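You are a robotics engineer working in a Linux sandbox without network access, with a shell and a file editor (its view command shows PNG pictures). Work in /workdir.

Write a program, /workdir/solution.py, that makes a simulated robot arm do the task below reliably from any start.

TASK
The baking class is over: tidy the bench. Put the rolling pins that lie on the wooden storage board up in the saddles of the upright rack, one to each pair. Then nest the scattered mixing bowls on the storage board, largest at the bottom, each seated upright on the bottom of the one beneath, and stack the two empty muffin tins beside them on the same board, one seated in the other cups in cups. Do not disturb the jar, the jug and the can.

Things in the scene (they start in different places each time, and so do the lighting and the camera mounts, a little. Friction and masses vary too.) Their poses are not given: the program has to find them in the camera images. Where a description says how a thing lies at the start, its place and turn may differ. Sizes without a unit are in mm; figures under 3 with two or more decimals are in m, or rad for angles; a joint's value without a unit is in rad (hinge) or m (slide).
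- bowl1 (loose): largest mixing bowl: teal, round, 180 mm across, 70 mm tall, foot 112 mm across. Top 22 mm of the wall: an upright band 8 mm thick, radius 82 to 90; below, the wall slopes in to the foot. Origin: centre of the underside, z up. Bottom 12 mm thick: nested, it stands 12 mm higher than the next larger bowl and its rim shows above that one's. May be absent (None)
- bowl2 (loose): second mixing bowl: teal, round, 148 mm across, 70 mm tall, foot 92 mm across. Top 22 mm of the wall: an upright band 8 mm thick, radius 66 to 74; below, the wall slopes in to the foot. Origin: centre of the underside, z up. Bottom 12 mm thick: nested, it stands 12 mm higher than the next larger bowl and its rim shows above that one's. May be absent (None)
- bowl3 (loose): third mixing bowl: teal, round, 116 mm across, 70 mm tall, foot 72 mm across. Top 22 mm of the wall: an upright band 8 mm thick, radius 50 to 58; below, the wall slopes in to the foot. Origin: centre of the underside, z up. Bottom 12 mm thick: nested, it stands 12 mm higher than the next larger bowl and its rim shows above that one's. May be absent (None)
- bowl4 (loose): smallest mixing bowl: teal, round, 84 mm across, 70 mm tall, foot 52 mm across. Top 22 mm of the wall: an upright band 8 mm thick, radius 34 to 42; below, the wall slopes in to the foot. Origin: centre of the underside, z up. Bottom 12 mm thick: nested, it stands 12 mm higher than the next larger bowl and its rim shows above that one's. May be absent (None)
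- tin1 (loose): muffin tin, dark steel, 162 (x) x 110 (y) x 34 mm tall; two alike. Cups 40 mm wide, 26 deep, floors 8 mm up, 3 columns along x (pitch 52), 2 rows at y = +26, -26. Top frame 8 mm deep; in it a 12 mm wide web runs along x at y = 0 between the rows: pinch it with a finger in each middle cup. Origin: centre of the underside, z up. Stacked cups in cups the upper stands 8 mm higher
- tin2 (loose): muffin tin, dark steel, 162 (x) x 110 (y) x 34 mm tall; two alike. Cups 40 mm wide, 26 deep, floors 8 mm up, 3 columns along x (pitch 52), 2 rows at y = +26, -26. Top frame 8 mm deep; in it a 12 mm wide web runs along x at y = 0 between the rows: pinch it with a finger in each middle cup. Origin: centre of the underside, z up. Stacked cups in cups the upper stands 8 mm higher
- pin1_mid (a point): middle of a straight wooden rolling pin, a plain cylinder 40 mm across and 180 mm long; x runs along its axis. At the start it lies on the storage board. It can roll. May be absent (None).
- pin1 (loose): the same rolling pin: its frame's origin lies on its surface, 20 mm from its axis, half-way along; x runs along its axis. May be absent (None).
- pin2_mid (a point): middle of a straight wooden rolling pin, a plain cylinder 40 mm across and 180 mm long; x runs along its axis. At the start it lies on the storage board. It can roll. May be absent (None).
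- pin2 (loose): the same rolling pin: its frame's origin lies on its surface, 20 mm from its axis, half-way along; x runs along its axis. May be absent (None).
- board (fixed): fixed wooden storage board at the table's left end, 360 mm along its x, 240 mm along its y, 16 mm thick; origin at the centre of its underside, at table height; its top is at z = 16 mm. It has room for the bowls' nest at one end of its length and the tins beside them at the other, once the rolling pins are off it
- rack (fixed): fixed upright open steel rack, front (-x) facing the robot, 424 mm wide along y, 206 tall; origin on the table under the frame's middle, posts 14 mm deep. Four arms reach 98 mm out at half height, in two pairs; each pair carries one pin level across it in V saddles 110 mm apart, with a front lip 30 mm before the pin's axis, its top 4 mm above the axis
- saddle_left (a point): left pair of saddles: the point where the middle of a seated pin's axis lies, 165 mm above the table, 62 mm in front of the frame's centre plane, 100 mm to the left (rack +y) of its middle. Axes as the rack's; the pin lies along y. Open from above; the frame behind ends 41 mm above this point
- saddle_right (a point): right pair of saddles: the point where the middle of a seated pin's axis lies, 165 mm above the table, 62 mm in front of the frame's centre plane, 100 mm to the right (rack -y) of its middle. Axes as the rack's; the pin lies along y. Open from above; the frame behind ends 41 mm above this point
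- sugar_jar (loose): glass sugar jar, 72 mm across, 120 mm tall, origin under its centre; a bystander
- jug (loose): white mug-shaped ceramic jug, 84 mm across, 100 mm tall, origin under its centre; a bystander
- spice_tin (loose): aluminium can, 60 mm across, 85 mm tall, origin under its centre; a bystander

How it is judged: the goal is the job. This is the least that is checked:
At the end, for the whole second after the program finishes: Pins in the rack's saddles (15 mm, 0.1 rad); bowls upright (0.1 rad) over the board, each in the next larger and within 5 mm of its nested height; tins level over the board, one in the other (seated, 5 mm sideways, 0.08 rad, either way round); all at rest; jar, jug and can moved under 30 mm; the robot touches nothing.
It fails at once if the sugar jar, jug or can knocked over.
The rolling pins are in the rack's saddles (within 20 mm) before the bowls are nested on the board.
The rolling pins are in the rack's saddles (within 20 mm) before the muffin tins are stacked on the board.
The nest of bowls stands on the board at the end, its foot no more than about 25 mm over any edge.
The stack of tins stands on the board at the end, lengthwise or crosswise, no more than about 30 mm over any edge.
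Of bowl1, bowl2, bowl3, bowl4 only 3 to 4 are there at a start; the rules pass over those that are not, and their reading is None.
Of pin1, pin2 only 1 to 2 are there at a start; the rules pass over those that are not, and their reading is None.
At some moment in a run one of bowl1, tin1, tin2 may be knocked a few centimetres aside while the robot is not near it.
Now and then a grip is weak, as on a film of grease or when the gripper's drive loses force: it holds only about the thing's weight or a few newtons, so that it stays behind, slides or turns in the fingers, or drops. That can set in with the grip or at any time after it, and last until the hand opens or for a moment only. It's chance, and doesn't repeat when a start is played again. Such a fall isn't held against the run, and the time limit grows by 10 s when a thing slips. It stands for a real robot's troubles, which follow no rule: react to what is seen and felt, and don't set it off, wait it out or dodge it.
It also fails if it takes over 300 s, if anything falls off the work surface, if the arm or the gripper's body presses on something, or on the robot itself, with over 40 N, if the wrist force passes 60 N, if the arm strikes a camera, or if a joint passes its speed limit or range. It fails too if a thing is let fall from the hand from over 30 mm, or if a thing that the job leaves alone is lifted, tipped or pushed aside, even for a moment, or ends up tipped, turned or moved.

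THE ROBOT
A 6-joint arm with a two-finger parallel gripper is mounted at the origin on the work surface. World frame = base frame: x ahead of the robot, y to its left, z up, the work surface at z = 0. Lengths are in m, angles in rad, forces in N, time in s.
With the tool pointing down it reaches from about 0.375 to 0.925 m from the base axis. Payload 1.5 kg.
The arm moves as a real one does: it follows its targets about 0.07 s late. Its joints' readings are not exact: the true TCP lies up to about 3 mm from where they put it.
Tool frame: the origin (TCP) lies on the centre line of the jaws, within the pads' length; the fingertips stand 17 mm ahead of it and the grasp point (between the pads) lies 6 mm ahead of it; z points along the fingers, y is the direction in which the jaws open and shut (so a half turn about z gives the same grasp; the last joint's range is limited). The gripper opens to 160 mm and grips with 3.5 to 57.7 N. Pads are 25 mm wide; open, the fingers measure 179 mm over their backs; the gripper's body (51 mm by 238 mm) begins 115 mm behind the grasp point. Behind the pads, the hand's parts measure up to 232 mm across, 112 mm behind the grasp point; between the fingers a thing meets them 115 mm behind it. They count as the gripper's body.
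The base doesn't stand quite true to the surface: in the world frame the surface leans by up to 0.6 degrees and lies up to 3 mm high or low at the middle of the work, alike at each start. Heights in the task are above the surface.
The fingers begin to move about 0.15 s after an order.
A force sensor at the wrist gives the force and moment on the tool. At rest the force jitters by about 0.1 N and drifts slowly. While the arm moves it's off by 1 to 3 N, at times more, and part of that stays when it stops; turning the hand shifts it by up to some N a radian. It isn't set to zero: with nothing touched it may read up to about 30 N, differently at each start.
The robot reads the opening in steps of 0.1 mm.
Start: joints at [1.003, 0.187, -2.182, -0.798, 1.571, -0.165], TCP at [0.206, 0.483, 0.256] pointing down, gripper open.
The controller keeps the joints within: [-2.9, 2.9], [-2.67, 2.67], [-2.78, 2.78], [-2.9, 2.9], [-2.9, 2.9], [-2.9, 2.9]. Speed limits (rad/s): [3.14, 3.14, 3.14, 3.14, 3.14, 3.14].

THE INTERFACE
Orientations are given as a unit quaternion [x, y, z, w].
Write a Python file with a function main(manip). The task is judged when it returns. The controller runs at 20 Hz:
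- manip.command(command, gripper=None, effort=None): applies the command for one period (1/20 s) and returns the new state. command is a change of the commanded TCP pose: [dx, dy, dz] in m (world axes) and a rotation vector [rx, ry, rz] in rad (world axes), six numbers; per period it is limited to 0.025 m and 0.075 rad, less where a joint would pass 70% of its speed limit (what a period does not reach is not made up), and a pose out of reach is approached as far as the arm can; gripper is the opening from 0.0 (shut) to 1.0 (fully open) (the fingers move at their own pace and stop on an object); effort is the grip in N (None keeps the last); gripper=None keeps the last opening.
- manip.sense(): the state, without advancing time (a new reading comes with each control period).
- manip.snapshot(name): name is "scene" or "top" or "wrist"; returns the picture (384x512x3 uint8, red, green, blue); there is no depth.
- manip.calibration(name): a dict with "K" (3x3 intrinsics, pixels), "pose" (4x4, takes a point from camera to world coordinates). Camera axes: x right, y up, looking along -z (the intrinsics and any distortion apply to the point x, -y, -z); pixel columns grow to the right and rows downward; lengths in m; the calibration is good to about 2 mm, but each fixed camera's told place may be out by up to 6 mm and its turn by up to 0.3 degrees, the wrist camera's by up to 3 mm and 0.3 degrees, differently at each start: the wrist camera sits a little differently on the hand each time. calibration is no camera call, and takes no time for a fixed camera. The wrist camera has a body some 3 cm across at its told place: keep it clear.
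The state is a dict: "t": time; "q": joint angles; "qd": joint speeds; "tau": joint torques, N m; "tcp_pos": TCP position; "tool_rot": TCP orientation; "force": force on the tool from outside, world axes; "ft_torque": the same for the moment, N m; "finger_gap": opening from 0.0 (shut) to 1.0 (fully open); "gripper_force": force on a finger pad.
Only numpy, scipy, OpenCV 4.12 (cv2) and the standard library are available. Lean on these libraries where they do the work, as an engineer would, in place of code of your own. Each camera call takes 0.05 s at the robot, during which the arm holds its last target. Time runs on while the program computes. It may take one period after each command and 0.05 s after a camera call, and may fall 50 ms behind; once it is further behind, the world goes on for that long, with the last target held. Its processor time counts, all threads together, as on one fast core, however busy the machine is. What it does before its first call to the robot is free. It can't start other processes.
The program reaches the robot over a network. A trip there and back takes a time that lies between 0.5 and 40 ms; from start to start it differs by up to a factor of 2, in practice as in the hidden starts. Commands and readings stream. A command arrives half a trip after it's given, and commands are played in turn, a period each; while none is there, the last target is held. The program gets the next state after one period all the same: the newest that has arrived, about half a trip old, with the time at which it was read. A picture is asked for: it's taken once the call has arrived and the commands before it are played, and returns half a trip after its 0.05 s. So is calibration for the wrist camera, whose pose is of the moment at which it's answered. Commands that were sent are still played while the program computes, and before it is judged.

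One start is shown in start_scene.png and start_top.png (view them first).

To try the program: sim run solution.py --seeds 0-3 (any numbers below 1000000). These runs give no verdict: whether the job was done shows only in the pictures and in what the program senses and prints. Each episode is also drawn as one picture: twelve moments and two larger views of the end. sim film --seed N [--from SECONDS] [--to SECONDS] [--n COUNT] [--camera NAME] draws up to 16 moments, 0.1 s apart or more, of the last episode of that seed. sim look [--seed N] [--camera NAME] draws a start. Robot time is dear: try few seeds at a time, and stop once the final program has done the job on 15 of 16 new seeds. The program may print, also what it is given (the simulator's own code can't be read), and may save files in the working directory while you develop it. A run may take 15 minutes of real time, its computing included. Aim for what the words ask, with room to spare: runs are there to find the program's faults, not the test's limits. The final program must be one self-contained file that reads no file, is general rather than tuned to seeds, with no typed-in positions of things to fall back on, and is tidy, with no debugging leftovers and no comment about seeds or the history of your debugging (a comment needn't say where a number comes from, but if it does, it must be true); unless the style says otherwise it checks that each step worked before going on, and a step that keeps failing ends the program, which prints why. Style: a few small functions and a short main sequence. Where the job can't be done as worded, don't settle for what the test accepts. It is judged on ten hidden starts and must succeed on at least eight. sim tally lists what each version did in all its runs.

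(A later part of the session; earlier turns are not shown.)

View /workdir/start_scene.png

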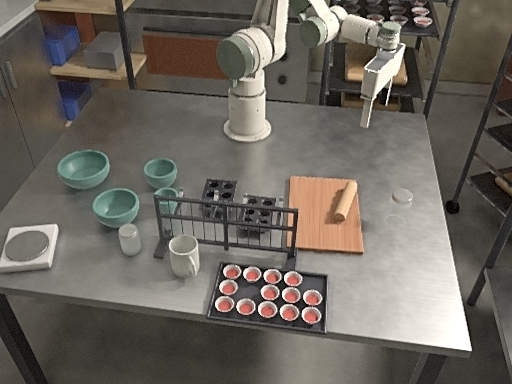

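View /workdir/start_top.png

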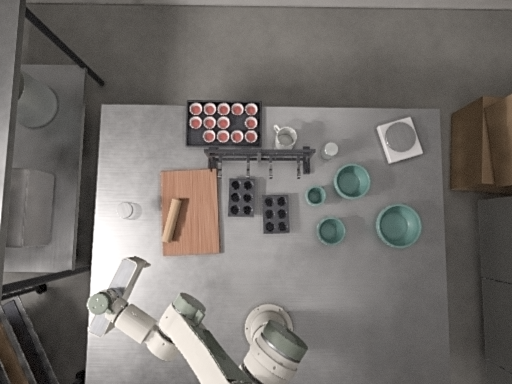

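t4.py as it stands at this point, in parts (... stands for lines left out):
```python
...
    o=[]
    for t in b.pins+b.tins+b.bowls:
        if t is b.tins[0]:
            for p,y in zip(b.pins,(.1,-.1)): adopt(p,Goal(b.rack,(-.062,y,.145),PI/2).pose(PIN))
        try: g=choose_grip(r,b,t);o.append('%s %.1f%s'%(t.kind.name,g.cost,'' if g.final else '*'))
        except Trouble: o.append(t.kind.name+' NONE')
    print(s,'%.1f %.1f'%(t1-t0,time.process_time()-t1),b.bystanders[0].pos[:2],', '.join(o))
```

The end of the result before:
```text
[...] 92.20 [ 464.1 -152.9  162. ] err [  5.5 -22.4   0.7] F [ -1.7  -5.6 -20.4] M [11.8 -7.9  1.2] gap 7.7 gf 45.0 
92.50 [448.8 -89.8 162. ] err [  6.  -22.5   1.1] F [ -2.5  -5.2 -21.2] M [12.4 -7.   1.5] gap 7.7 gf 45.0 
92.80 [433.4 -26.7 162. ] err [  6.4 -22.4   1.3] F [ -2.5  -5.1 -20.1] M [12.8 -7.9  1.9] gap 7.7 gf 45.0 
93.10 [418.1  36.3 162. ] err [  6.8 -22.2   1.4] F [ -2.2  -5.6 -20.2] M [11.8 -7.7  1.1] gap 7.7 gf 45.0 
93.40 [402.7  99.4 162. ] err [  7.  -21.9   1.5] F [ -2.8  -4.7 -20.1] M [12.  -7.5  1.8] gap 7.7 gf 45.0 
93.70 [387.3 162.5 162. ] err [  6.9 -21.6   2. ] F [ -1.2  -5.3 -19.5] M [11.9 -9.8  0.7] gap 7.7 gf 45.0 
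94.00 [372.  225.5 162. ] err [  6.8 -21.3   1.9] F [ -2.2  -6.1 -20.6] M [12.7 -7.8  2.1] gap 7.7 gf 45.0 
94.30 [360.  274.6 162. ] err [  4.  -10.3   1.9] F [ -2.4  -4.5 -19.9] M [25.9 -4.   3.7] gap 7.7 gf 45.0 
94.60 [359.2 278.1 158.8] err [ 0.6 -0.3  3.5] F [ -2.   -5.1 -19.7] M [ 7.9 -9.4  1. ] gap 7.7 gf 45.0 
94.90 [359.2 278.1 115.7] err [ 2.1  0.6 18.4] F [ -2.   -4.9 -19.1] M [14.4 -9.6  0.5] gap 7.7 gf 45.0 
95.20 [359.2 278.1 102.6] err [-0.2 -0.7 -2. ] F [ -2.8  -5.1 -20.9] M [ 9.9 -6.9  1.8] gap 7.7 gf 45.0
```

```bash
cd /workdir; cat > solution.py <<'E'
"""Tidy the baking bench: rack the rolling pins, stack the muffin tins and nest the bowls on the board.

The top camera gives the layout. The wrist camera measures each thing before it is gripped, in the
hand and after it is put down. A hand pose is (x, y, z, yaw, lean), lean being about the jaws' axis.
"""
from contextlib import suppress
from dataclasses import dataclass, replace
from itertools import product

import cv2
import numpy as np
from scipy.spatial.transform import Rotation

cv2.setNumThreads(1)
PI = np.pi


class Trouble(Exception):
    """A step did not work; it may be tried again."""


class Blocked(Trouble):
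    """A move met resistance."""


class Failure(Exception):
    """The job cannot go on."""


# ---------------------------------------------------------------- models of the things


def turn(yaw):
    c, s = np.cos(yaw), np.sin(yaw)
    return np.array([[c, -s], [s, c]])


def wrap(angle, period):
    return (angle + period / 2) % period - period / 2


def apart(a, b):
    """Horizontal distance between two points."""
    return np.hypot(a[0] - b[0], a[1] - b[1])


def outside(a, b):
    """Signed distance to the corner region a < 0, b < 0."""
    return np.sqrt(np.maximum(a, 0) ** 2 + np.maximum(b, 0) ** 2) + np.minimum(np.maximum(a, b), 0)


def circle(radius, height, count, x=0.0, y=0.0):
    """Outline samples, a row each: x, y, outward normal, heights of the side's upper and lower edge."""
    angles = np.arange(count) * 2 * PI / count
    c, s = np.cos(angles), np.sin(angles)
    return np.c_[x + radius * c, y + radius * s, c, s, np.full((count, 2), height)]


def rectangle(hx, hy, top, low, step, x=0.0, y=0.0):
    def along(half):
        count = max(round(2 * half / step), 1)
        return (np.arange(count) + 0.5) * 2 * half / count - half
    return np.array([(x + u, y + s * hy, 0, s, top, low) for s in (-1, 1) for u in along(hx)]
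                    + [(x + s * hx, y + u, s, 0, top, low) for s in (-1, 1) for u in along(hy)])


def pin_outline():
    rows = rectangle(0.090, 0.020, 0.020, 0.020, 0.004)
    rows = np.vstack([rows, rows[rows[:, 2] != 0]])  # the ends count double
    rows[:, 4:] += np.sqrt(np.maximum(0.020 ** 2 - rows[:, 1:2] ** 2, 0)) * (1, -1)
    return rows


def rack_outline():
    """The edges that show against the table from above and in front: outer rails, arms and feet."""
    top, bottom = rectangle(0.006, 0.212, 0.204, 0.194, 0.006), rectangle(0.006, 0.180, 0.036, 0.026, 0.006)
    arms = np.vstack([rectangle(0.042, 0.006, 0.140, 0.128, 0.005, -0.056, y) for y in RACK_ARMS])
    feet = np.vstack([rectangle(0.060, 0.014, 0.012, 0.0, 0.006, 0, y) for y in RACK_FEET])
    return np.vstack([top[top[:, 2] >= 0], bottom[bottom[:, 2] < 0], arms[arms[:, 2] <= 0], feet[feet[:, 0] > 0.02]])


@dataclass(frozen=True, eq=False)
class Kind:
    name: str
    outline: np.ndarray
    colour: str    # the image channel in which the inside of the outline stands out
    period: float  # the turn after which it looks the same; 0 if it is round
    solids: list   # rounded boxes: x, y, half x, half y, corner radius, bottom, top

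    @property
    def size(self):
        return np.hypot(*self.outline[:, :2].T).max()


def bowl_kind(name, radius):
    return Kind(name, circle(radius, 0.070, 120), "teal", 0, [(0, 0, radius, radius, radius, 0, 0.070)])


def bright_rim(bowl):
    """How a bowl shows inside another: as a light ring."""
    inner = circle(bowl.size - 0.008, 0.070, 120) * (1, 1, -1, -1, 1, 1)
    return replace(bowl, outline=np.vstack([bowl.outline, inner]), colour="light")


RACK_ARMS, RACK_FEET = (-0.155, -0.045, 0.045, 0.155), (-0.206, 0.206)
CUPS = [circle(0.020, 0.034, 28, x, y) for x, y in product((-0.052, 0, 0.052), (-0.026, 0.026))]
BOWLS = [bowl_kind(f"bowl{i}", radius) for i, radius in enumerate((0.090, 0.074, 0.058, 0.042), 1)]
TIN = Kind("tin", np.vstack(CUPS + [rectangle(0.081, 0.055, 0.034, 0.026, 0.008)]), "dark", PI,
           [(0, 0, 0.081, 0.055, 0, 0, 0.034)])
PIN = Kind("pin", pin_outline(), "beech", PI, [(0, 0, 0.090, 0.020, 0, 0, 0.040)])
BOARD_TOP = 0.016
BOARD = Kind("board", rectangle(0.180, 0.120, BOARD_TOP, 0, 0.008), "wood", PI, [(0, 0, 0.180, 0.120, 0, 0, BOARD_TOP)])
RACK = Kind("rack", rack_outline(), "dark", 2 * PI,
            [(0, 0, 0.008, 0.212, 0, 0, 0.206)] + [(-0.049, y, 0.049, 0.006, 0, 0.122, 0.170) for y in RACK_ARMS]
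            + [(0, y, 0.060, 0.016, 0, 0, 0.045) for y in RACK_FEET])
CAN = Kind("can", circle(0.030, 0.085, 40), "light", 0, [(0, 0, 0.036, 0.036, 0.036, 0, 0.088)])
# The glass jar hardly shows, so all of the table beyond the board is kept clear up to its height.
JAR_SIDE = Kind("jar's side", None, "", 0, [(0, 0.32, 0.30, 0.15, 0, 0, 0.122)])


@dataclass(eq=False)
class Thing:
    kind: Kind
    pos: np.ndarray     # centre of the underside
    yaw: float = 0.0
    score: float = 0.0  # share of the outline that the picture bore out

    def at(self, x, y, z=0.0):
        return self.pos + np.r_[turn(self.yaw) @ (x, y), z]

    def top(self):
        return self.pos[2] + self.kind.solids[0][6]

    def distance(self, points):
        """Signed distance from world points to the thing."""
        xy = (points[..., :2] - self.pos[:2]) @ turn(self.yaw)
        z = points[..., 2] - self.pos[2]
        nearest = np.inf
        for x, y, hx, hy, corner, bottom, top in self.kind.solids:
            flat = outside(abs(xy[..., 0] - x) - hx + corner, abs(xy[..., 1] - y) - hy + corner) - corner
            nearest = np.minimum(nearest, outside(flat, np.maximum(bottom - z, z - top)))
        return nearest

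    def hulls(self):
        """World points on the sides of each of its solids."""
        for x, y, hx, hy, corner, bottom, top in self.kind.solids:
            corners = list(product((x - hx, x + hx), (y - hy, y + hy)))
            xy = circle(corner, 0, 24)[:, :2] if corner else np.vstack([rectangle(hx, hy, 0, 0, 0.02, x, y)[:, :2], corners])
            yield np.array([self.at(*p, z) for p in xy for z in np.linspace(bottom, top, 3)])

    def silhouette(self, eye):
        """World points and normals of the outline as it shows from eye."""
        rows, rot = self.kind.outline, turn(self.yaw)
        xy, normals = rows[:, :2] @ rot.T + self.pos[:2], rows[:, 2:4] @ rot.T
        side_shows = np.sum((eye[:2] - xy) * normals, axis=1) > 0
        return np.c_[xy, self.pos[2] + np.where(side_shows, rows[:, 5], rows[:, 4])], normals


# ---------------------------------------------------------------- vision

FAIR_FIT, GOOD_FIT = 0.6, 0.75


class View:
    """A picture, its camera and the channels in which the things stand out."""

    def __init__(self, image, K, pose, board_hue):
        self.K, self.rot, self.eye = np.asarray(K), pose[:3, :3], pose[:3, 3]
        self.valid = np.ones(image.shape[:2], np.float32)
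        rgb = image.astype(np.float32)
        tints = rgb[::6, ::6].reshape(-1, 3) + 1
        tints /= tints.mean(axis=1, keepdims=True)
        greys = tints[np.argsort(np.ptp(tints, axis=1))[:len(tints) // 3]]
        r, g, b = cv2.split(rgb / np.median(greys, axis=0))
        light = (r + g + b) / 3 + 10
        hue = (g - b) / np.maximum(r - b, 1)
        warm = np.clip((r - b) / light * 8 - 1, 0, 1)
        self.channels = {"teal": np.maximum(g - r, 0) / 50, "wood": np.maximum(r - b, 0) / 70, "hue": hue,
                         "beech": np.clip((hue - board_hue - 0.02) * 10, 0, 2) * warm,
                         "dark": -1.5 * np.log(light), "light": 3 * np.log(light)}

    def project(self, points):
        p = (points - self.eye) @ self.rot
        return (p[..., :2] * (1, -1) / -p[..., 2:] * np.diag(self.K)[:2] + self.K[:2, 2]).astype(np.float32)

    def sample(self, colour, points):
        """Channel values at a 2-D array of world points, and whether each is in plain sight."""
        uv = self.project(points)
        return (cv2.remap(self.channels[colour], uv, None, cv2.INTER_LINEAR, borderMode=cv2.BORDER_REPLICATE),
                cv2.remap(self.valid, uv, None, cv2.INTER_LINEAR) > 0.99)

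    def hide(self, points):
        """Mark the convex hull of these world points as blocking the view."""
        ahead = points[(self.eye - points) @ self.rot[:, 2] > 0.01]
        if len(ahead):
            cv2.fillConvexPoly(self.valid, cv2.convexHull(self.project(ahead).astype(np.int32)), 0)


def search(view, guess, reach, swing=0.0, count=1, cell=0.004):
    """The best poses within reach (x, y) and swing of a guess: outline normals against a plan view's gradients."""
    kind = guess.kind
    pad = int(kind.size / cell) + 6
    xs, ys = (guess.pos[i] + cell * np.arange(-n, n + 1) for i, n in enumerate(pad + np.int32(np.divide(reach, cell))))
    level = guess.pos[2] + kind.outline[:, 4].max()
    plan, seen = view.sample(kind.colour, np.stack(np.broadcast_arrays(xs[:, None], ys, level), axis=-1))
    slopes = np.dstack(np.gradient(cv2.GaussianBlur(plan, (0, 0), 0.7)))
    slopes *= (cv2.erode(seen.astype(np.uint8), np.ones((3, 3))) / (np.linalg.norm(slopes, axis=2) + 0.06))[..., None]
    yaw_step = 1.6 * cell / kind.size
    steps = round(min(swing, kind.period / 2) / yaw_step)
    yaws, scores = guess.yaw + yaw_step * np.arange(-steps, steps + 1), []
    for yaw in yaws:
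        points, normals = replace(guess, yaw=yaw).silhouette(view.eye)
        rays = points - view.eye
        flat = view.eye[:2] + rays[:, :2] * (level - view.eye[2]) / rays[:, 2:]
        cells = np.clip(np.rint((flat - guess.pos[:2]) / cell).astype(int) + pad, 0, 2 * pad)
        template = np.zeros((2 * pad + 1, 2 * pad + 1, 2), np.float32)
        np.add.at(template, tuple(cells.T), -normals / len(normals))
        scores.append(cv2.matchTemplate(slopes, template, cv2.TM_CCORR))
    best, which, found = np.max(scores, axis=0), np.argmax(scores, axis=0), []
    for _ in range(count):
        i, j = np.unravel_index(best.argmax(), best.shape)
        found.append(Thing(kind, np.array([xs[i + pad], ys[j + pad], guess.pos[2]]), yaws[which[i, j]]))
        cv2.circle(best, (int(j), int(i)), int(0.03 / cell), -1, -1)
    return found


def refine(view, guess, free_height=False):
    """Fit the outline to the nearest edges by robust least squares."""
    thing = replace(guess, pos=guess.pos.copy())
    pixel = np.linalg.norm(view.eye - thing.pos) / view.K[0, 0]
    for span in np.maximum((0.008, 0.005, 0.003, 0.003), 2.5 * pixel):
        points, normals = thing.silhouette(view.eye)
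        steps, per_pixel = np.linspace(-span, span, 33), 16 * pixel / span
        across = points[:, None] + steps[:, None] * np.pad(normals, ((0, 0), (0, 1)))[:, None]
        values, seen = view.sample(thing.kind.colour, across)
        slope = -np.gradient(cv2.GaussianBlur(values, (0, 1), 0.8 * per_pixel), axis=1) * per_pixel
        edge = np.maximum(slope - 0.6 * slope.max(axis=1, keepdims=True), 0) + 1e-9
        offset, seen = edge @ steps / edge.sum(axis=1), seen.all(axis=1)
        strong = seen & (slope.max(axis=1) > 0.04)
        arm, ray = points - thing.pos, points - view.eye
        jacobian = np.c_[normals, -np.sum(normals * ray[:, :2], axis=1) / ray[:, 2] * free_height,
                         (arm[:, 0] * normals[:, 1] - arm[:, 1] * normals[:, 0]) * (thing.kind.period > 0)]
        change = np.zeros(4)
        for scale in (span, span / 2, pixel, pixel, pixel):
            weighted = jacobian.T * strong / (1 + ((offset - jacobian @ change) / scale) ** 2) ** 2
            change = np.linalg.solve(weighted @ jacobian + np.diag([0.1, 0.1, 0.02, 1e-4]), weighted @ offset)
        thing.pos += change[:3]
        thing.yaw += change[3]
    agrees = strong & (abs(offset - jacobian @ change) < max(1.2 * pixel, 0.0015))
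    thing.score = agrees.sum() / max(seen.sum(), 0.3 * len(seen))
    return thing


def measure(view, guess, reach, swing=0.0, free_height=False):
    return refine(view, search(view, guess, (reach, reach), swing, cell=0.003)[0], free_height)


def spot(view, guess, reach, swing=PI, count=1, least=FAIR_FIT):
    """Up to count separate things of a kind in a wide area."""
    found = []
    for rough in search(view, guess, reach, swing, count=8 * count - 7):
        core = np.array([rough.at(x, 0, 0.02) for x in np.linspace(-0.6, 0.6, 5) * guess.kind.size])
        if len(found) < count and all(other.distance(core).min() > -0.002 for other in found):
            thing = refine(view, rough)
            found += [thing] * bool(thing.score >= least)
    return found


# ---------------------------------------------------------------- the robot

PERIOD = 0.05
FULL_OPENING = 0.160
TIP = 0.017     # fingertips ahead of the TCP
SAFE_Z = 0.250  # TCP height at which the fingers pass over the rack
FAST, CARRY, SLOW, GENTLE, CREEP = 0.35, 0.22, 0.05, 0.03, 0.012
TURN_RATE = 1.2


def attitude(poses):
    """Tool rotation of one hand pose or of many."""
    return Rotation.from_euler("ZY", np.asarray(poses)[..., 3:5]) * Rotation.from_rotvec((PI, 0, 0))


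def raised(pose, height):
    return pose + (0, 0, height, 0, 0)


def backed_off(pose, distance):
    return pose - np.r_[attitude(pose).apply((0, 0, distance)), 0, 0]


def hover(pose):
    """The pose from which the wrist camera looks at what the fingers reach at pose."""
    return backed_off(pose, max(SAFE_Z - pose[2], 0.13) / np.cos(pose[4]))


def reachable(poses):
    """Whether the elbow and the last joint stay in range and the wrist keeps off the arm's own column."""
    shoulder_height, side_offset, wrist_link, tool_length = 0.3396, 0.0863, 0.2065, 0.2582
    poses = np.atleast_2d(poses)
    axis = attitude(poses).apply((0, 0, 1))
    wrist = poses[:, :3] - tool_length * axis
    radius = np.maximum(np.hypot(wrist[:, 0], wrist[:, 1]), side_offset)
    base = np.arctan2(wrist[:, 1], wrist[:, 0]) - np.arcsin(side_offset / radius)
    pitch = np.arctan2(axis[:, 0] * np.cos(base) + axis[:, 1] * np.sin(base), -axis[:, 2])
    out = np.sqrt(radius ** 2 - side_offset ** 2) - wrist_link * np.cos(pitch)
    up = wrist[:, 2] - wrist_link * np.sin(pitch)
    return bool(np.all((out > 0.168 + 0.6 * np.maximum(0.28 - up, 0)) & (np.hypot(out, up - shoulder_height) < 0.73)
                       & (abs(base - poses[:, 3]) < 2.75)))


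def hand_parts(opening, margin=0.0):
    """Tool-frame points on the two fingers, the gripper's body and the wrist camera."""
    def block(*spans, extra=0.0):
        return np.array(list(product(*(np.linspace(a - extra, b + extra, n) for a, b, n in spans))))
    finger = block((-0.0125, 0.0125, 3), (opening / 2, opening / 2 + 0.0095, 2), (-0.106, TIP, 9), extra=margin)
    return [finger, finger * (1, -1, 1), block((-0.026, 0.026, 3), (-0.119, 0.119, 19), (-0.150, -0.106, 2)),
            block((0.053, 0.089, 2), (-0.02, 0.02, 2), (-0.2, -0.164, 2))]


class Robot:
    """Smooth guarded moves, the gripper and the cameras."""

    def __init__(self, manip):
        self.manip, self.state = manip, manip.sense()
        self.sent = self.reading()
        self.pose = np.r_[self.sent[0], self.sent[1].as_euler("ZYX")[0], 0]
        self.usual_force = self.state["force"]
        self.held_width = self.effort = None
        self.board_hue, self.top_camera_shift = 0.4, np.zeros(3)
        wrist = manip.calibration("wrist")
        self.lens, self.mount = wrist["K"], np.linalg.inv(self.frame()) @ wrist["pose"]

    def reading(self):
        return self.state["tcp_pos"], Rotation.from_quat(self.state["tool_rot"])

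    def frame(self):
        position, rotation = self.reading()
        return np.vstack([np.c_[rotation.as_matrix(), position], (0, 0, 0, 1)])

    def gap(self):
        return self.state["finger_gap"] * FULL_OPENING

    def step(self, pose=None, **gripper):
        """One control period towards a pose. Returns the force over its recent level."""
        self.pose = self.pose if pose is None else pose
        position, rotation = self.pose[:3], attitude(self.pose)
        change = np.r_[position - self.sent[0], (rotation * self.sent[1].inv()).as_rotvec()]
        self.sent = position, rotation
        self.state = self.manip.command(change, **gripper)
        extra = self.state["force"] - self.usual_force
        self.usual_force = self.usual_force + 0.06 * extra
        if self.held_width is not None and self.gap() < self.held_width - 0.005:
            self.held_width = None
            raise Trouble("it slipped out of the fingers")
        return extra

    def wait(self, seconds, **gripper):
        for _ in range(round(seconds / PERIOD)):
            self.step(**gripper)

    def move(self, *legs, limit=15):
        """Follow legs (pose, speed) without stopping between them; give way if the force passes limit."""
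        track = [self.pose]
        for pose, speed in legs:
            change = pose - track[-1]
            swing = np.arctan2(pose[1], pose[0]) - np.arctan2(track[-1][1], track[-1][0])
            angle = max(abs(change[3]), 0.8 * abs(change[3] - swing), 2.5 * abs(change[4]))
            time = max(np.linalg.norm(change[:3]) / speed, angle / TURN_RATE)
            track += list(np.linspace(track[-1], pose, int(time / PERIOD) + 2)[1:])
        window = np.hanning(11)[1:-1]
        padded = np.pad(track, ((8, 8), (0, 0)), mode="edge")
        track = np.array([np.convolve(column, window / window.sum(), "valid") for column in padded.T]).T
        for i, pose in enumerate(track[1:]):
            if np.linalg.norm(self.step(pose)) > limit:
                for back in (0, 1, 2, 3, 4) if np.linalg.norm((pose - track[i])[:3]) > 0.004 else (3, 4, 5):
                    self.step(track[max(i - back, 0)])
                self.wait(0.5)
                raise Blocked("something was in the way")

    def travel(self, pose):
        """Take the empty hand to a pose above everything, round the base if need be."""
        middle = (self.pose + pose) / 2
        middle[:2] *= max(0.45 / np.hypot(*middle[:2]), 1)
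        direct = reachable(np.linspace(self.pose, pose, 9))
        self.move(*[(corner, FAST) for corner in ([pose] if direct else [middle, pose])])

    def retreat(self):
        """Draw the empty hand back to looking height and open it."""
        self.move((backed_off(self.pose, 0.025), 2 * SLOW), (hover(self.pose), FAST), limit=30)
        self.step(gripper=1.0)

    def settle(self, tolerance=0.0008):
        """Wait until the hand rests at its target; an offset that lasts is taken out of the commands."""
        for _ in range(24):
            self.step()
            position, rotation = self.reading()
            miss = max(np.linalg.norm(position - self.pose[:3]), 0.2 * (rotation * self.sent[1].inv()).magnitude())
            if miss < tolerance and np.abs(self.state["qd"]).max() < 0.015:
                return
        self.sent = self.reading()

    def touch_down(self, depth):
        """Creep down until the hand is borne; returns the height of the TCP there."""
        free = 0
        for _ in range(3):
            self.step()
            free += self.state["force"][2] / 3
        for _ in range(round(depth / CREEP / PERIOD)):
            self.step(raised(self.pose, -CREEP * PERIOD))
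            if self.state["force"][2] - free > 3.0:
                height = self.state["tcp_pos"][2]
                self.step(np.r_[self.pose[:2], height + 0.0007, self.pose[3:]])
                return height
        raise Trouble("nothing was felt below")

    def set_fingers(self, opening, effort=None):
        """Move the fingers and wait until they stand."""
        self.held_width, self.effort = None, effort
        self.wait(0.25, gripper=opening / FULL_OPENING, effort=effort)
        for _ in range(30):
            before = self.gap()
            self.wait(0.1)
            if abs(self.gap() - before) < 0.0003:
                break

    def check_grip(self):
        if self.state["gripper_force"] < 0.75 * self.effort:
            raise Trouble("the grip is weak")

    def top_view(self):
        camera = self.manip.calibration("top")
        pose = np.array(camera["pose"])
        pose[:3, 3] += self.top_camera_shift
        return View(self.manip.snapshot("top"), camera["K"], pose, self.board_hue)

    def wrist_view(self, in_front=()):
        """A wrist picture, without the parts that the hand and the given things hide."""
        image = self.manip.snapshot("wrist")
        self.step()
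        frame = self.frame()
        view = View(image, self.lens, frame @ self.mount, self.board_hue)
        for part in hand_parts(self.gap(), 0.003)[:3]:
            view.hide(part @ frame[:3, :3].T + frame[:3, 3])
        for thing in in_front:
            for hull in thing.hulls():
                view.hide(hull)
        return view


# ---------------------------------------------------------------- the bench

WORK_MIDDLE, WORK_REACH = np.array([0.5, 0, 0]), (0.28, 0.68)


@dataclass
class Bench:
    board: Thing
    rack: Thing
    pins: list
    tins: list
    bowls: list  # largest first
    bystanders: list
    plane: np.ndarray = None

    def others(self, *things):
        everything = [self.board, self.rack] + self.pins + self.tins + self.bowls + self.bystanders
        return [other for other in everything if other not in things]

    def riders(self, base):
        """The things that are stacked or nested in base."""
        return [other for other in self.tins + self.bowls
                if apart(other.pos, base.pos) < 0.015 and other.pos[2] > base.pos[2] + 0.004]

    def update(self, thing, seen):
        for rider in self.riders(thing):
            rider.pos, rider.yaw = rider.pos + seen.pos - thing.pos, rider.yaw + seen.yaw - thing.yaw
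        thing.pos, thing.yaw = seen.pos, seen.yaw

    def level(self, point):
        """Height of the table at a point."""
        return self.plane @ (point[0], point[1], 1)

    def surface(self, point):
        """Height of the table or the board at a point."""
        return self.level(point) + BOARD_TOP * (self.board.distance(np.r_[point[:2], self.board.top() - 0.005]) < 0)

    def overhead(self, thing):
        """What may hang between the wrist camera and a thing."""
        return [] if thing.pos[2] > 0.12 else [self.rack] + [pin for pin in self.pins if pin.pos[2] > 0.12]


def read_layout(robot):
    """Find everything roughly in the top camera's picture."""
    view = robot.top_view()
    fixed = (spot(view, Thing(BOARD, WORK_MIDDLE + (0, 0.3, 0)), (0.2, 0.3), 0.3)
             + spot(view, Thing(RACK, WORK_MIDDLE + (0.2, 0, 0)), (0.15, 0.25), 0.2, least=0.45))
    if len(fixed) < 2:
        raise Failure("the board or the rack cannot be seen")
    board, rack = fixed
    face = np.array([[board.at(x, y, BOARD_TOP) for x in np.linspace(-0.16, 0.16, 15)] for y in np.linspace(-0.1, 0.1, 10)])
    robot.board_hue = np.percentile(view.sample("hue", face)[0], 40)
    view = robot.top_view()
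    pins = spot(view, Thing(PIN, board.at(0, 0, BOARD_TOP)), (0.19, 0.14), count=2, least=0.7)
    tins = spot(view, Thing(TIN, rack.at(-0.22, -0.05)), (0.2, 0.45), count=2)
    bowls = [bowl for kind in BOWLS for bowl in spot(view, Thing(kind, WORK_MIDDLE), WORK_REACH, least=GOOD_FIT)]
    if not pins or len(tins) < 2 or len(bowls) < 3:
        raise Failure(f"only {len(pins)} pins, {len(tins)} tins and {len(bowls)} bowls can be seen")
    lids = search(view, Thing(CAN, rack.at(0.03, -0.39)), (0.17, 0.2), count=10)
    cans = [can for can in lids if all(other.distance(can.at(0, 0, 0.04)) > 0.028 for other in [rack] + bowls + tins)]
    return Bench(board, rack, pins, tins, bowls, cans[:1] + [replace(board, kind=JAR_SIDE)])


def align_cameras(robot, bench):
    """Correct both cameras' told places sideways, from two opposite wrist views of the board."""
    board, seen = bench.board, []
    for yaw in (board.yaw + PI / 2, board.yaw - PI / 2):
        robot.move((np.r_[board.pos[:2], SAFE_Z, yaw, 0], FAST))
        robot.settle(0.0015)
        seen.append(measure(robot.wrist_view([bench.rack]), board, 0.03, free_height=True))
        if seen[-1].score < FAIR_FIT:
            raise Failure("the wrist camera does not see the board")
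    middle = (seen[0].pos + seen[1].pos) / 2
    robot.mount[:3, 3] += attitude(robot.pose).inv().apply((middle - seen[1].pos) * (1, 1, 0))
    robot.top_camera_shift = (middle - board.pos) * (1, 1, 0)
    for thing in bench.others(board):
        thing.pos = thing.pos + robot.top_camera_shift
    board.pos, board.yaw = middle, (seen[0].yaw + seen[1].yaw) / 2


def feel_surface(robot, bench):
    """Touch the board twice and the table once: gives the table's plane and the wrist camera's height."""
    board, touched = bench.board, []
    across = np.linspace(-0.095, 0.095, 9)
    areas = [(BOARD_TOP, [board.at(x, y) for x in (0.13, 0.10, 0.07) for y in across]),
             (BOARD_TOP, [board.at(x, y) for x in (-0.15, -0.12, -0.09) for y in across]),
             (0.0, [turn(a) @ (r, 0) for a in np.arange(-0.7, 0.1, 0.05) for r in (0.40, 0.44, 0.48)])]
    robot.step(gripper=0.0, effort=10)
    for thickness, spots in areas:
        level = touched[-1][2] if touched else board.pos[2] + 0.003
        poses = np.array([(p[0], p[1], level + thickness + TIP + 0.010, board.yaw, 0) for p in spots])
        room = clearance(poses, np.vstack(hand_parts(0)), bench.others(board))
        pose = poses[np.argmax(np.minimum(room, 0.02 if thickness else 0.055))]
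        robot.travel(np.r_[pose[:2], 0.115, pose[3:]])
        robot.move((raised(pose, 0.02), CARRY), (pose, SLOW))
        touched.append(np.r_[pose[:2], robot.touch_down(0.022) - TIP - thickness])
        robot.move((np.r_[pose[:2], 0.115, pose[3:]], FAST), limit=30)
    touched = np.array(touched)
    bench.plane = np.linalg.solve(np.c_[touched[:, :2], np.ones(3)], touched[:, 2])
    robot.mount[2, 3] += board.pos[2] - bench.level(board.pos)
    for thing in bench.others():
        thing.pos[2] = bench.level(thing.pos) + BOARD_TOP * (thing.kind is PIN)
    robot.retreat()


def measure_rack(robot, bench):
    rack = bench.rack
    robot.travel(np.r_[rack.at(-0.12, 0)[:2], 0.34, rack.yaw, 0])
    robot.settle(0.0015)
    seen = measure(robot.wrist_view(), rack, 0.015, 0.05)
    if seen.score < 0.35:
        raise Failure("the wrist camera does not see the rack")
    bench.update(rack, seen)


def survey(robot):
    bench = read_layout(robot)
    align_cameras(robot, bench)
    feel_surface(robot, bench)
    measure_rack(robot, bench)
    return bench


def follow_knocks(robot, bench, held=None):
    """Note where the top camera clearly sees a tin or the largest bowl away from its last known place."""
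    view = robot.top_view()
    for thing in bench.tins + bench.bowls[:1]:
        if thing is not held and refine(view, thing).score < GOOD_FIT:
            seen = measure(view, thing, 0.07, 0.5)
            if seen.score > GOOD_FIT and apart(seen.pos, thing.pos) > 0.012:
                bench.update(thing, seen)


# ---------------------------------------------------------------- grips and routes


@dataclass
class Grip:
    pose: np.ndarray
    opening: float  # of the fingers on the way in and out
    width: float    # of the thing between them
    force: float
    cost: float
    final: bool     # whether the thing can be put in its place with it, or only pulled clear


def grips(thing):
    """The ways to take a thing. A leaning hand can fetch it from under the rack."""
    def grip(x, y, tips, yaw, lean, opening, width, cost, force=28):
        pose = backed_off(np.r_[thing.at(x, y, tips), thing.yaw + yaw, lean], TIP)
        final = thing.kind is PIN or not lean
        return Grip(pose, opening, width, force, cost + 4 * abs(lean) + 3 * (not final), final)

    size = thing.kind.size
    if thing.kind is PIN:
        for x, lean, opening in product((0, -0.012, 0.012, -0.024, 0.024), (0, -0.3, 0.3), (0.066, 0.052)):
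            yield grip(x, 0, 0.008 + 0.01 * abs(lean), 0, lean, opening, 0.040, 50 * abs(x) + 0.5 * (opening < 0.06))
    elif thing.kind is TIN:
        # Any web between two cups will do. The tips barely pass the frame, to stay out of a tin below.
        webs = [(x, 0, 0, 60 * abs(x)) for x in (0, -0.052, 0.052)]
        webs += [(x, y, PI / 2, 2) for x, y in product((-0.026, 0.026), repeat=2)]
        for (x, y, yaw, cost), lean in product(webs, (0, -0.25, 0.25, -0.4, 0.4)):
            yield grip(x, y, 0.024 - 0.008 * abs(lean), yaw, lean, 0.0425, 0.013, cost)
    elif 2 * size > FULL_OPENING:
        for yaw, lean in product(np.arange(24) * PI / 12, (0, -0.35, 0.35)):
            yield grip(*turn(yaw) @ (0, size - 0.004), 0.055 + 0.005 * abs(lean), yaw, lean, 0.030, 0.008, 0, force=45)
    else:
        # Across the outside, on the part of the band that will show above the next larger bowl.
        for yaw, lean, play in product(np.arange(12) * PI / 12, (0, -0.3, 0.3, -0.5, 0.5), (0.022, 0.011)):
            opening = min(2 * size + play, FULL_OPENING)
            yield grip(0, 0, 0.060 - 0.02 * abs(lean), yaw, lean, opening, 2 * size, 0.5 * (play < 0.02))


def clearance(poses, points, obstacles):
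    """For each hand pose, the least distance from the tool-frame points to the obstacles."""
    poses = np.atleast_2d(poses)
    world = points @ attitude(poses).as_matrix().transpose(0, 2, 1) + poses[:, None, :3]
    near = [thing for thing in obstacles if thing.distance(poses[:, :3]).min() < 0.26]
    return np.min([np.ones(len(poses))] + [thing.distance(world).min(axis=1) for thing in near], axis=0)


def choose_grip(robot, bench, thing):
    """The simplest grip that keeps the hand off everything else."""
    options = []
    for grip in grips(thing):
        bearing = np.arctan2(grip.pose[1], grip.pose[0])
        for half_turns in int(np.floor((bearing - grip.pose[3]) / PI)) + np.arange(2):
            pose = np.r_[grip.pose[:3], grip.pose[3] + half_turns * PI, grip.pose[4] * (-1.0) ** half_turns]
            turning = 0.2 * abs(pose[3] - robot.pose[3]) + 0.1 * abs(pose[3] - bearing)
            options.append(replace(grip, pose=pose, cost=grip.cost + turning))
    obstacles = [other for other in bench.others(thing, bench.board)
                 if other is bench.rack or other.distance(thing.at(0, 0, 0.005)) > 0]
    best = None
    for grip in sorted(options, key=lambda option: option.cost):
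        if best and grip.cost >= best.cost:
            break
        way = np.linspace(grip.pose, hover(grip.pose), 7)
        room = clearance(way, np.vstack(hand_parts(grip.opening)), obstacles).min() if reachable(way) else 0
        grip.cost += 350 * max(0.012 - room, 0)
        if room > 0.002 and (not best or grip.cost < best.cost):
            best = grip
    if not best:
        raise Trouble("the hand has no room to take it")
    return best


class Load:
    """How a thing sits in the hand."""

    def __init__(self, thing, pose):
        self.thing = thing
        self.note(thing, pose)

    def note(self, seen, pose):
        self.offset = np.r_[turn(-pose[3]) @ (seen.pos - pose[:3])[:2], seen.pos[2] - pose[2]]
        self.yaw, self.lean = seen.yaw - pose[3], pose[4]

    def carried(self, pose):
        """The thing where it is with the hand at pose."""
        offset = np.r_[turn(pose[3]) @ self.offset[:2], self.offset[2]]
        return Thing(self.thing.kind, pose[:3] + offset, pose[3] + self.yaw)

    def hand_pose(self, pos, yaw):
        """The hand pose of that yaw that puts the thing at pos."""
        return np.r_[pos[:2] - turn(yaw) @ self.offset[:2], pos[2] - self.offset[2], yaw, self.lean]

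    def hand_poses(self, place, yaw):
        """The hand poses that put the thing at place, those nearest to yaw first."""
        period = self.thing.kind.period
        yaws = (wrap(place.yaw - self.yaw, period) + period * np.arange(-2, 3)) if period else yaw + 0.6 * np.arange(-5, 6)
        poses = [self.hand_pose(place.pos, option) for option in sorted(yaws, key=lambda option: abs(option - yaw))]
        return [pose for pose in poses if reachable(pose)]

    def points(self, width):
        """Tool-frame points on the hand and the thing."""
        pose = np.r_[0, 0, 0, 0, self.lean]
        return np.vstack(hand_parts(width) + [attitude(pose).inv().apply(hull) for hull in self.carried(pose).hulls()])


def route_options(start, floor, endings):
    """Routes of a lift, one or two level legs and an ending; the short and low ones first."""
    corners = list(product(np.arange(0.39, 0.6, 0.05), np.arange(-0.45, 0.46, 0.1)))
    options = []
    for ending, height in product(endings, (0.034, 0.054, 0.092, 0.135, 0.195)):
        z = max(floor + height, start[2])
        first, last = np.r_[start[:2], z, start[3:]], np.r_[ending[0][:2], z, ending[0][3:]]
        for middle in [[]] + [[np.array([x, y, z, *start[3:]])] for x, y in corners]:
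            route = [first, *middle, last]
            length = sum(apart(a, b) for a, b in zip(route, route[1:])) + 0.05 * abs(last[3] - first[3])
            options.append((length * (1 + 8 * height) + 0.1 * len(middle) + abs(ending[0][2] - z), route + ending))
    return [route for _, route in sorted(options, key=lambda option: option[0])]


def plan_route(robot, bench, load, endings):
    """The first route, ending in one of the given lists of poses, that keeps hand and load off everything."""
    start, points, obstacles = robot.pose, load.points(robot.gap()), bench.others(load.thing)
    at_start, verdicts = clearance(start, points, obstacles)[0], {}

    def is_free(a, b):
        way = np.linspace(a, b, int(max(np.linalg.norm((b - a)[:3]) / 0.02, abs(b[3] - a[3]) / 0.15)) + 2)
        away = np.hypot(*(way - start)[:, :2].T)
        needed = np.minimum(0.010, np.where(away > 0, max(at_start, -0.002), at_start) - 0.002 + 0.1 * away)
        return reachable(way) and all(np.all(clearance(way[::n], points, obstacles) > needed[::n]) for n in (5, 1))

    for route in route_options(start, start[2] - load.carried(start).pos[2], endings):
        legs = {a.tobytes() + b.tobytes(): (a, b) for a, b in zip([start] + route, route)}
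        for key in sorted(legs, key=lambda key: (verdicts.get(key, True), apart(*legs[key]))):
            if key not in verdicts:
                verdicts[key] = is_free(*legs[key])
            if not verdicts[key]:
                break
        else:
            return route
    raise Trouble("there is no free way to carry it")


# ---------------------------------------------------------------- finding and handling a thing


def look(robot, bench, thing):
    """Measure a thing from where the hand is; returns whether it was seen."""
    robot.settle(0.002)
    if robot.gap() < 0.13:
        robot.set_fingers(FULL_OPENING)
    view = robot.wrist_view(bench.overhead(thing))
    kinds = [thing.kind]
    if thing in bench.bowls[1:] and apart(thing.pos, bench.bowls[0].pos) < 0.06:
        kinds.insert(0, bright_rim(thing.kind))
    seen = Thing(thing.kind, thing.pos)
    for (reach, swing), kind in product(((0.02, 0.1), (0.07, 0.3), (0.1, PI)), kinds):
        if seen.score < 0.85:
            fit = measure(view, replace(thing, kind=kind), reach, swing, free_height=True)
            seen = max(seen, fit, key=lambda option: option.score)
    # The picture gives the height only roughly: prefer the exact one of where it was put, or of the surface.
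    heights = [z for z in (thing.pos[2], bench.surface(seen.pos)) if abs(z - seen.pos[2]) < 0.008]
    if heights:
        seen.pos[2] = heights[0] if apart(seen.pos, thing.pos) < 0.015 else heights[-1]
        seen = replace(refine(view, seen), score=seen.score)
    if seen.score > FAIR_FIT:
        bench.update(thing, seen)
    return seen.score > FAIR_FIT


def find_again(robot, bench, thing):
    """Clear the top camera's view and look for a lost thing all over the bench."""
    robot.travel(np.array([0.2, 0.48 if robot.pose[1] > -0.2 else -0.48, SAFE_Z, 0, 0]))
    twins = [other for other in bench.others(thing) if other.kind is thing.kind]
    found = spot(robot.top_view(), Thing(thing.kind, WORK_MIDDLE), WORK_REACH, count=2, least=0.5)
    found = [seen for seen in found if all(apart(seen.pos, twin.pos) > 0.04 for twin in twins)]
    if not found:
        raise Trouble("it is nowhere to be seen")
    thing.pos, thing.yaw = np.r_[found[0].pos[:2], bench.surface(found[0].pos)], found[0].yaw


def locate(robot, bench, thing):
    """Bring the wrist camera over a thing and measure it."""
    for lost in (False, True):
        if lost:
            find_again(robot, bench, thing)
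        for _ in range(2):
            before = thing.pos
            robot.travel(hover(choose_grip(robot, bench, thing).pose))
            seen = look(robot, bench, thing)
            if not seen or apart(thing.pos, before) < 0.06:
                break
        if seen:
            return
    raise Trouble("it cannot be made out from above")


def pick_up(robot, bench, thing, grip):
    """Come close, make sure the thing is still there, and grip it."""
    robot.step(gripper=grip.opening / FULL_OPENING)
    robot.move((hover(grip.pose), CARRY))
    robot.move((backed_off(grip.pose, 0.040), CARRY))
    robot.settle(0.001)
    seen = refine(robot.wrist_view(bench.overhead(thing)), thing)
    if seen.score < 0.5 or apart(seen.pos, thing.pos) > 0.005:
        raise Trouble("it is not where it was")
    pose = grip.pose + np.r_[seen.pos - thing.pos, 0, 0]
    bench.update(thing, seen)
    robot.move((backed_off(pose, 0.030), SLOW), (pose, GENTLE), limit=6)
    robot.settle()
    robot.set_fingers(0, grip.force)
    if abs(robot.gap() - grip.width) > 0.007:
        raise Trouble(f"the fingers closed to {robot.gap() * 1000:.0f} mm")
    robot.check_grip()
    robot.held_width = robot.gap()
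    return Load(thing, robot.pose)


def check_load(robot, load):
    """Look at the thing in the hand: follow a small shift, object to a large one."""
    robot.settle(0.0015)
    view = robot.wrist_view()
    pose = np.r_[robot.state["tcp_pos"], robot.pose[3:]]
    expected = load.carried(pose)
    seen = refine(view, expected)
    if seen.score < 0.5 or apart(seen.pos, expected.pos) > 0.012:
        raise Trouble("it shifted in the fingers")
    robot.check_grip()
    load.note(seen, pose)


def carry(robot, route):
    for pose in route:
        if np.abs(pose - robot.pose).max() > 0.001:
            robot.move((pose, CARRY))


def put_down(robot, load, pose, opening, too_high=np.inf):
    """Lower the thing until it is borne, and let go unless that is too high above the expected pose."""
    with suppress(Blocked):
        robot.move((raised(pose, min(0.030, robot.pose[2] - pose[2])), SLOW), (raised(pose, 0.004), GENTLE), limit=5)
    miss = robot.touch_down(robot.pose[2] - pose[2] + 0.015) - pose[2]
    if miss > too_high:
        robot.move((raised(robot.pose, 0.008), SLOW))
        raise Trouble(f"it is borne {miss * 1000:.0f} mm too high")
    placed = load.carried(pose)
    load.thing.pos, load.thing.yaw = placed.pos, placed.yaw
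    robot.set_fingers(opening)
    return miss


def set_aside(robot, bench, load, opening):
    """Put the held thing on the nearest free piece of table where the hand can get at it."""
    here = load.carried(robot.pose)
    spots = np.array([(x, y, bench.level((x, y))) for x in np.arange(0.36, 0.57, 0.02) for y in np.arange(-0.42, 0.3, 0.03)])
    room = np.min([other.distance(spots + (0, 0, 0.008)) for other in bench.others(load.thing)], axis=0)
    in_the_open = bench.rack.distance(spots + (0, 0, 0.15)) > (0.13 if here.kind is TIN else 0.035)
    spots = sorted(spots[(room > here.kind.size + 0.012) & in_the_open], key=lambda p: apart(p, here.pos))
    poses = [pose for pose in (load.hand_pose(p, robot.pose[3]) for p in spots) if reachable([pose, hover(pose)])]
    route = plan_route(robot, bench, load, [[raised(pose, 0.034)] for pose in poses[:18:3]])
    carry(robot, route)
    put_down(robot, load, raised(route[-1], -0.034), opening)


@dataclass
class Goal:
    """Where a thing belongs, in the frame of a base; further offsets serve if the first is crowded."""
    base: Thing
    offsets: list
    yaw: float
    tolerance: float

    def places(self, kind):
        return [Thing(kind, self.base.at(*offset), self.base.yaw + self.yaw) for offset in self.offsets]

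    def choose(self, bench, thing):
        def room(place):
            return min(other.distance(next(place.hulls())).min() for other in bench.others(thing, self.base))
        return max(self.places(thing.kind), key=lambda place: min(room(place), 0.015))

    def is_met(self, thing):
        period = thing.kind.period
        return any(apart(thing.pos, place.pos) < self.tolerance and abs(thing.pos[2] - place.pos[2]) < 0.005
                   and (not period or abs(wrap(thing.yaw - place.yaw, period)) < 10 * self.tolerance)
                   for place in self.places(thing.kind))


def check_base(robot, bench, load, base):
    """From beside it, make sure of the thing that the load is to go into."""
    view = robot.wrist_view([load.carried(robot.pose)] + bench.overhead(base))
    seen = refine(view, base)
    if seen.score < GOOD_FIT or apart(seen.pos, base.pos) > 0.004:
        seen = max(seen, measure(view, base, 0.07, 0.7), key=lambda option: option.score)
    if seen.score < FAIR_FIT:
        raise Trouble("its base is not where it was")
    if apart(seen.pos, base.pos) > 0.004 or abs(seen.yaw - base.yaw) > 0.03:
        bench.update(base, seen)


def deliver(robot, bench, load, goal, opening):
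    """Carry the held thing to its goal and put it down. A loose base is approached by a stop beside it."""
    thing, base = load.thing, goal.base
    follow_knocks(robot, bench, thing)
    place = goal.choose(bench, thing)
    poses = load.hand_poses(place, robot.pose[3] if thing.kind.period else np.clip(robot.pose[3], -0.3, 0.3))[:4]
    loose = base in bench.tins + bench.bowls
    if loose:
        rise = max(other.top() for other in [base] + bench.riders(base) if other is not thing) + 0.016 - place.pos[2]
        aside = 0.125 if thing.kind is TIN else base.kind.size + thing.kind.size + 0.02
        endings = [[pose + np.r_[turn(pose[3]) @ (0, side), rise, 0, 0], raised(pose, rise)]
                   for pose in poses for side in (-aside, aside)]
    else:
        rise = 0.049 if base is bench.rack else 0.020
        endings = [[raised(pose, rise)] for pose in poses]
    route = plan_route(robot, bench, load, endings)
    carry(robot, route[:-1] if loose else route)
    check_load(robot, load)
    if loose:
        check_base(robot, bench, load, base)
        place = goal.choose(bench, thing)
    pose = load.hand_poses(place, route[-1][3])[0]
    robot.move((raised(pose, rise), CARRY))
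    robot.settle()
    put_down(robot, load, pose, opening, 0.012 if loose else 0.022)


def transfer(robot, bench, thing, goal):
    """One try at taking a thing to its goal, or at least to where it can be taken better."""
    grip, load = choose_grip(robot, bench, thing), None
    try:
        load = pick_up(robot, bench, thing, grip)
        taken_at = robot.pose
        try:
            robot.move((raised(taken_at, 0.012), SLOW))
            check_load(robot, load)
            taken_at = None
            if grip.final:
                deliver(robot, bench, load, goal, grip.opening)
        except Trouble as trouble:
            if robot.held_width is None:
                raise
            print(f"{thing.kind.name}: {trouble}")
        if taken_at is not None:
            put_down(robot, load, taken_at, grip.opening)
        elif robot.held_width is not None:
            set_aside(robot, bench, load, grip.opening)
    except Trouble as trouble:
        if robot.held_width is not None:
            raise Failure(f"the {thing.kind.name} cannot be put down: {trouble}")
        print(f"{thing.kind.name}: {trouble}")
        if load:
            fallen, place = load.carried(robot.pose), goal.choose(bench, thing)
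            height = place.pos[2] if apart(fallen.pos, place.pos) < 0.02 else bench.surface(fallen.pos)
            thing.pos, thing.yaw = np.r_[fallen.pos[:2], height], fallen.yaw
        robot.set_fingers(grip.opening)
    robot.retreat()


def put_away(robot, bench, thing, goal):
    """Move a thing until the wrist camera sees it at its goal."""
    why = "it does not come to rest in its place"
    for _ in range(6):
        try:
            locate(robot, bench, thing)
            if goal.is_met(thing):
                return
            transfer(robot, bench, thing, goal)
            if goal.is_met(thing) and look(robot, bench, thing) and goal.is_met(thing):
                return
        except Trouble as trouble:
            why = trouble
            print(f"{thing.kind.name}: {trouble}")
    raise Failure(f"the {thing.kind.name} could not be put away: {why}")


# ---------------------------------------------------------------- the job


def easiest_first(robot, bench, things):
    def cost(thing):
        with suppress(Trouble):
            return choose_grip(robot, bench, thing).cost
        return np.inf
    return sorted(things, key=cost)


def rack_pins(robot, bench):
    saddles = (-0.1, 0.1)[-len(bench.pins):]
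    for pin, y in zip(easiest_first(robot, bench, bench.pins), saddles):
        put_away(robot, bench, pin, Goal(bench.rack, [(-0.062, y, 0.145)], PI / 2, 0.008))


def stack_tins(robot, bench):
    lower, upper = easiest_first(robot, bench, bench.tins)
    put_away(robot, bench, lower, Goal(bench.board, [(0.095, 0, BOARD_TOP)], PI / 2, 0.015))
    put_away(robot, bench, upper, Goal(lower, [(0, 0, 0.008)], 0, 0.004))


def nest_bowls(robot, bench):
    outer = bench.bowls[0]
    put_away(robot, bench, outer, Goal(bench.board, [(x, 0, BOARD_TOP) for x in (-0.08, -0.1, -0.12)], 0, 0.018))
    for depth, bowl in enumerate(bench.bowls[1:], 1):
        put_away(robot, bench, bowl, Goal(outer, [(0, 0, 0.012 * depth)], 0, 0.012))


def main(manip):
    robot = Robot(manip)
    try:
        bench = survey(robot)
        rack_pins(robot, bench)
        stack_tins(robot, bench)
        nest_bowls(robot, bench)
        print("The bench is tidy.")
    except (Failure, Trouble) as why:
        print("Stopped:", why)
E
python3 - <<'E'
from ed import edit
edit(("for p in r[0]])","for p in r])"),("_wrap('calibrate'","_wrap('align_cameras'"),("if view.eye[2] < 1.2 or r.score > .72 or r.kind is RACK:","if view.eye[2] < 1.2 or (view.id > 1 and np.linalg.norm(r.pos - thing.pos) > .01):"),
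("[_ts(t) for t in r.bystanders]","[_ts(t) for t in r.others()]"),
("_wrap('read_layout'","_wrap('follow_knocks', lambda r, a: [(t.pos[:2] * 1000).round().tolist() for t in a[1].tins + a[1].bowls[:1]])\n_wrap('read_layout'"),f='dbg.py')
edit(("adopt(p,Goal(b.rack,(-.062,y,.145),PI/2).pose(PIN))","b.update(p,Goal(b.rack,[(-.062,y,.145)],PI/2,0).places(PIN)[0])"),("b.bystanders[0].pos[:2]","b.bystanders[0].pos[:2],np.array([t.score for t in b.pins+b.tins+b.bowls]).round(2)"),f='t4.py')
E
python3 t4.py
```

```text
0 2.4 0.1 [ 0.763 -0.28 ] [0.95 0.87 0.81 1.   0.99 1.   1.  ] pin 0.2, tin 0.1, tin 0.0, bowl1 0.1, bowl2 0.1, bowl3 0.0, bowl4 0.0
1 2.3 0.1 [ 0.71 -0.49] [1.   0.85 0.88 1.   1.   1.   1.  ] pin 0.1, tin 0.3, tin 5.5, bowl1 0.1, bowl2 0.1, bowl3 0.1, bowl4 0.0
2 2.3 0.1 [ 0.723 -0.237] [1.   0.89 0.79 1.   1.   1.   1.  ] pin 0.1, tin 0.0, tin 0.0, bowl1 0.0, bowl2 0.1, bowl3 0.0, bowl4 0.0
3 2.4 0.1 [ 0.748 -0.24 ] [1.   0.87 0.88 1.   1.   1.  ] pin 0.2, tin 0.0, tin 0.1, bowl1 0.1, bowl2 0.1, bowl3 0.0
4 2.4 0.1 [ 0.783 -0.274] [0.95 0.91 0.82 1.   1.   1.  ] pin 0.1, tin 0.1, tin 0.0, bowl1 0.1, bowl2 0.1, bowl3 0.1
5 2.4 0.1 [ 0.738 -0.229] [1.   0.83 0.89 1.   1.   1.  ] pin 0.1, tin 0.2, tin 2.0, bowl1 0.1, bowl3 0.0, bowl4 0.0
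6 2.4 0.1 [ 0.758 -0.257] [0.9  0.92 0.88 1.   1.   1.   1.  ] pin 0.1, tin 0.1, tin 0.1, bowl1 0.1, bowl2 0.1, bowl3 0.0, bowl4 0.0
7 2.4 0.3 [ 0.747 -0.234] [1.   0.96 0.94 0.84 1.   1.   1.  ] pin 0.5, pin 0.1, tin 0.3, tin 0.1, bowl1 0.1, bowl2 0.1, bowl4 5.0*
8 2.4 0.1 [ 0.744 -0.25 ] [0.98 0.92 0.78 1.   1.   1.   1.  ] pin 0.1, tin 0.0, tin 0.1, bowl1 0.0, bowl2 0.1, bowl3 0.0, bowl4 0.0
9 2.3 0.1 [ 0.764 -0.262] [0.97 0.83 0.83 1.   1.   1.   1.  ] pin 0.3, tin 0.1, tin 0.1, bowl1 0.0, bowl2 0.1, bowl3 0.0, bowl4 0.1
10 2.3 0.1 [ 0.772 -0.232] [0.98 0.96 0.91 1.   1.   1.  ] pin 0.1, tin 0.0, tin 0.1, bowl1 0.1, bowl2 0.1, bowl3 0.1
11 2.3 0.1 [ 0.768 -0.243] [1.   0.92 0.84 1.   1.   1.  ] pin 0.2, tin 0.0, tin 6.8, bowl1 0.1, bowl3 0.1, bowl4 0.1
12 2.3 0.1 [ 0.716 -0.239] [1.   0.89 0.91 1.   1.   1.   1.  ] pin 0.2, tin 0.1, tin 2.4, bowl1 0.0, bowl2 0.1, bowl3 0.0, bowl4 0.0
13 2.3 0.1 [ 0.713 -0.232] [1.   1.   0.99 1.   1.   1.   1.  ] pin 0.1, tin 0.0, tin 0.1, bowl1 0.1, bowl2 0.1, bowl3 0.1, bowl4 0.1
14 2.3 0.1 [ 0.73  -0.257] [1.   0.88 0.8  1.   1.   1.  ] pin 0.4, tin 3.2, tin 0.1, bowl1 0.1, bowl2 0.0, bowl4 0.0
15 2.3 0.1 [ 0.716 -0.497] [1.   0.99 0.99 1.   1.   1.   1.  ] pin 0.2, tin 0.3, tin 0.1, bowl1 0.1, bowl2 0.1, bowl3 0.0, bowl4 0.0
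16 2.3 0.1 [ 0.743 -0.255] [1.   0.98 0.88 0.9  1.   1.   1.   1.  ] pin 0.2, pin 0.1, tin 0.1, tin 0.1, bowl1 0.1, bowl2 0.1, bowl3 0.1, bowl4 0.0
17 2.4 0.1 [ 0.762 -0.257] [1.   0.97 0.96 0.89 1.   1.   1.  ] pin 0.1, pin 0.1, tin 0.0, tin 0.0, bowl1 0.1, bowl3 0.0, bowl4 0.1
18 2.3 0.1 [ 0.719 -0.248] [0.97 0.75 0.83 1.   1.   1.   1.  ] pin 0.2, tin 0.2, tin 2.2, bowl1 0.1, bowl2 0.1, bowl3 0.0, bowl4 0.0
19 2.3 0.1 [ 0.757 -0.25 ] [0.95 0.98 0.98 1.   1.   1.   1.  ] pin 0.1, tin 0.1, tin 0.3, bowl1 0.0, bowl2 0.1, bowl3 0.0, bowl4 0.0
20 2.4 0.1 [ 0.771 -0.262] [1.   0.84 0.86 0.98 1.   1.   1.  ] pin 0.1, tin 0.1, tin 0.1, bowl1 0.1, bowl2 0.1, bowl3 0.3, bowl4 0.0
21 2.4 0.1 [ 0.732 -0.266] [0.89 0.98 1.   0.99 1.   1.   1.   1.  ] pin 0.2, pin 0.1, tin 0.1, tin 0.1, bowl1 0.1, bowl2 0.1, bowl3 0.1, bowl4 0.0
22 2.4 0.1 [ 0.76  -0.277] [1.   1.   0.94 0.92 1.   1.   1.   1.  ] pin 0.7, pin 0.1, tin 0.1, tin 0.1, bowl1 0.1, bowl2 0.1, bowl3 0.0, bowl4 0.1
23 2.3 0.1 [ 0.736 -0.286] [0.98 0.99 0.97 1.   1.   1.   1.  ] pin 0.2, tin 0.0, tin 0.0, bowl1 0.1, bowl2 0.1, bowl3 0.0, bowl4 0.0
24 2.4 0.1 [ 0.781 -0.228] [0.98 0.98 0.91 0.94 1.   1.   1.   1.  ] pin 0.1, pin 0.1, tin 0.1, tin 0.0, bowl1 0.1, bowl2 0.1, bowl3 0.0, bowl4 0.1
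25 2.4 0.1 [ 0.725 -0.25 ] [0.97 0.85 0.98 0.89 1.   1.   1.   1.  ] pin 0.1, pin 0.1, tin 0.0, tin 2.1, bowl1 0.0, bowl2 0.1, bowl3 0.0, bowl4 0.0
26 2.4 0.1 [ 0.844 -0.372] [1.   0.96 0.88 0.85 1.   1.   1.  ] pin 0.1, pin 0.1, tin 0.1, tin 2.1, bowl1 0.1, bowl2 0.3, bowl4 0.1
27 2.3 0.1 [ 0.855 -0.188] [0.95 0.97 0.86 0.87 1.   1.   1.  ] pin 0.1, pin 0.2, tin 0.0, tin 0.1, bowl1 0.1, bowl2 0.1, bowl4 0.0
28 2.3 0.1 [ 0.768 -0.214] [0.98 0.99 0.97 0.82 1.   1.   1.   1.  ] pin 0.1, pin 0.1, tin 0.2, tin 0.1, bowl1 0.0, bowl2 0.1, bowl3 0.0, bowl4 0.0
29 2.3 0.1 [ 0.74  -0.227] [0.85 0.93 0.84 0.79 1.   1.   1.   1.  ] pin 0.1, pin 0.1, tin 0.2, tin 1.8, bowl1 0.1, bowl2 0.1, bowl3 0.0, bowl4 0.1
```

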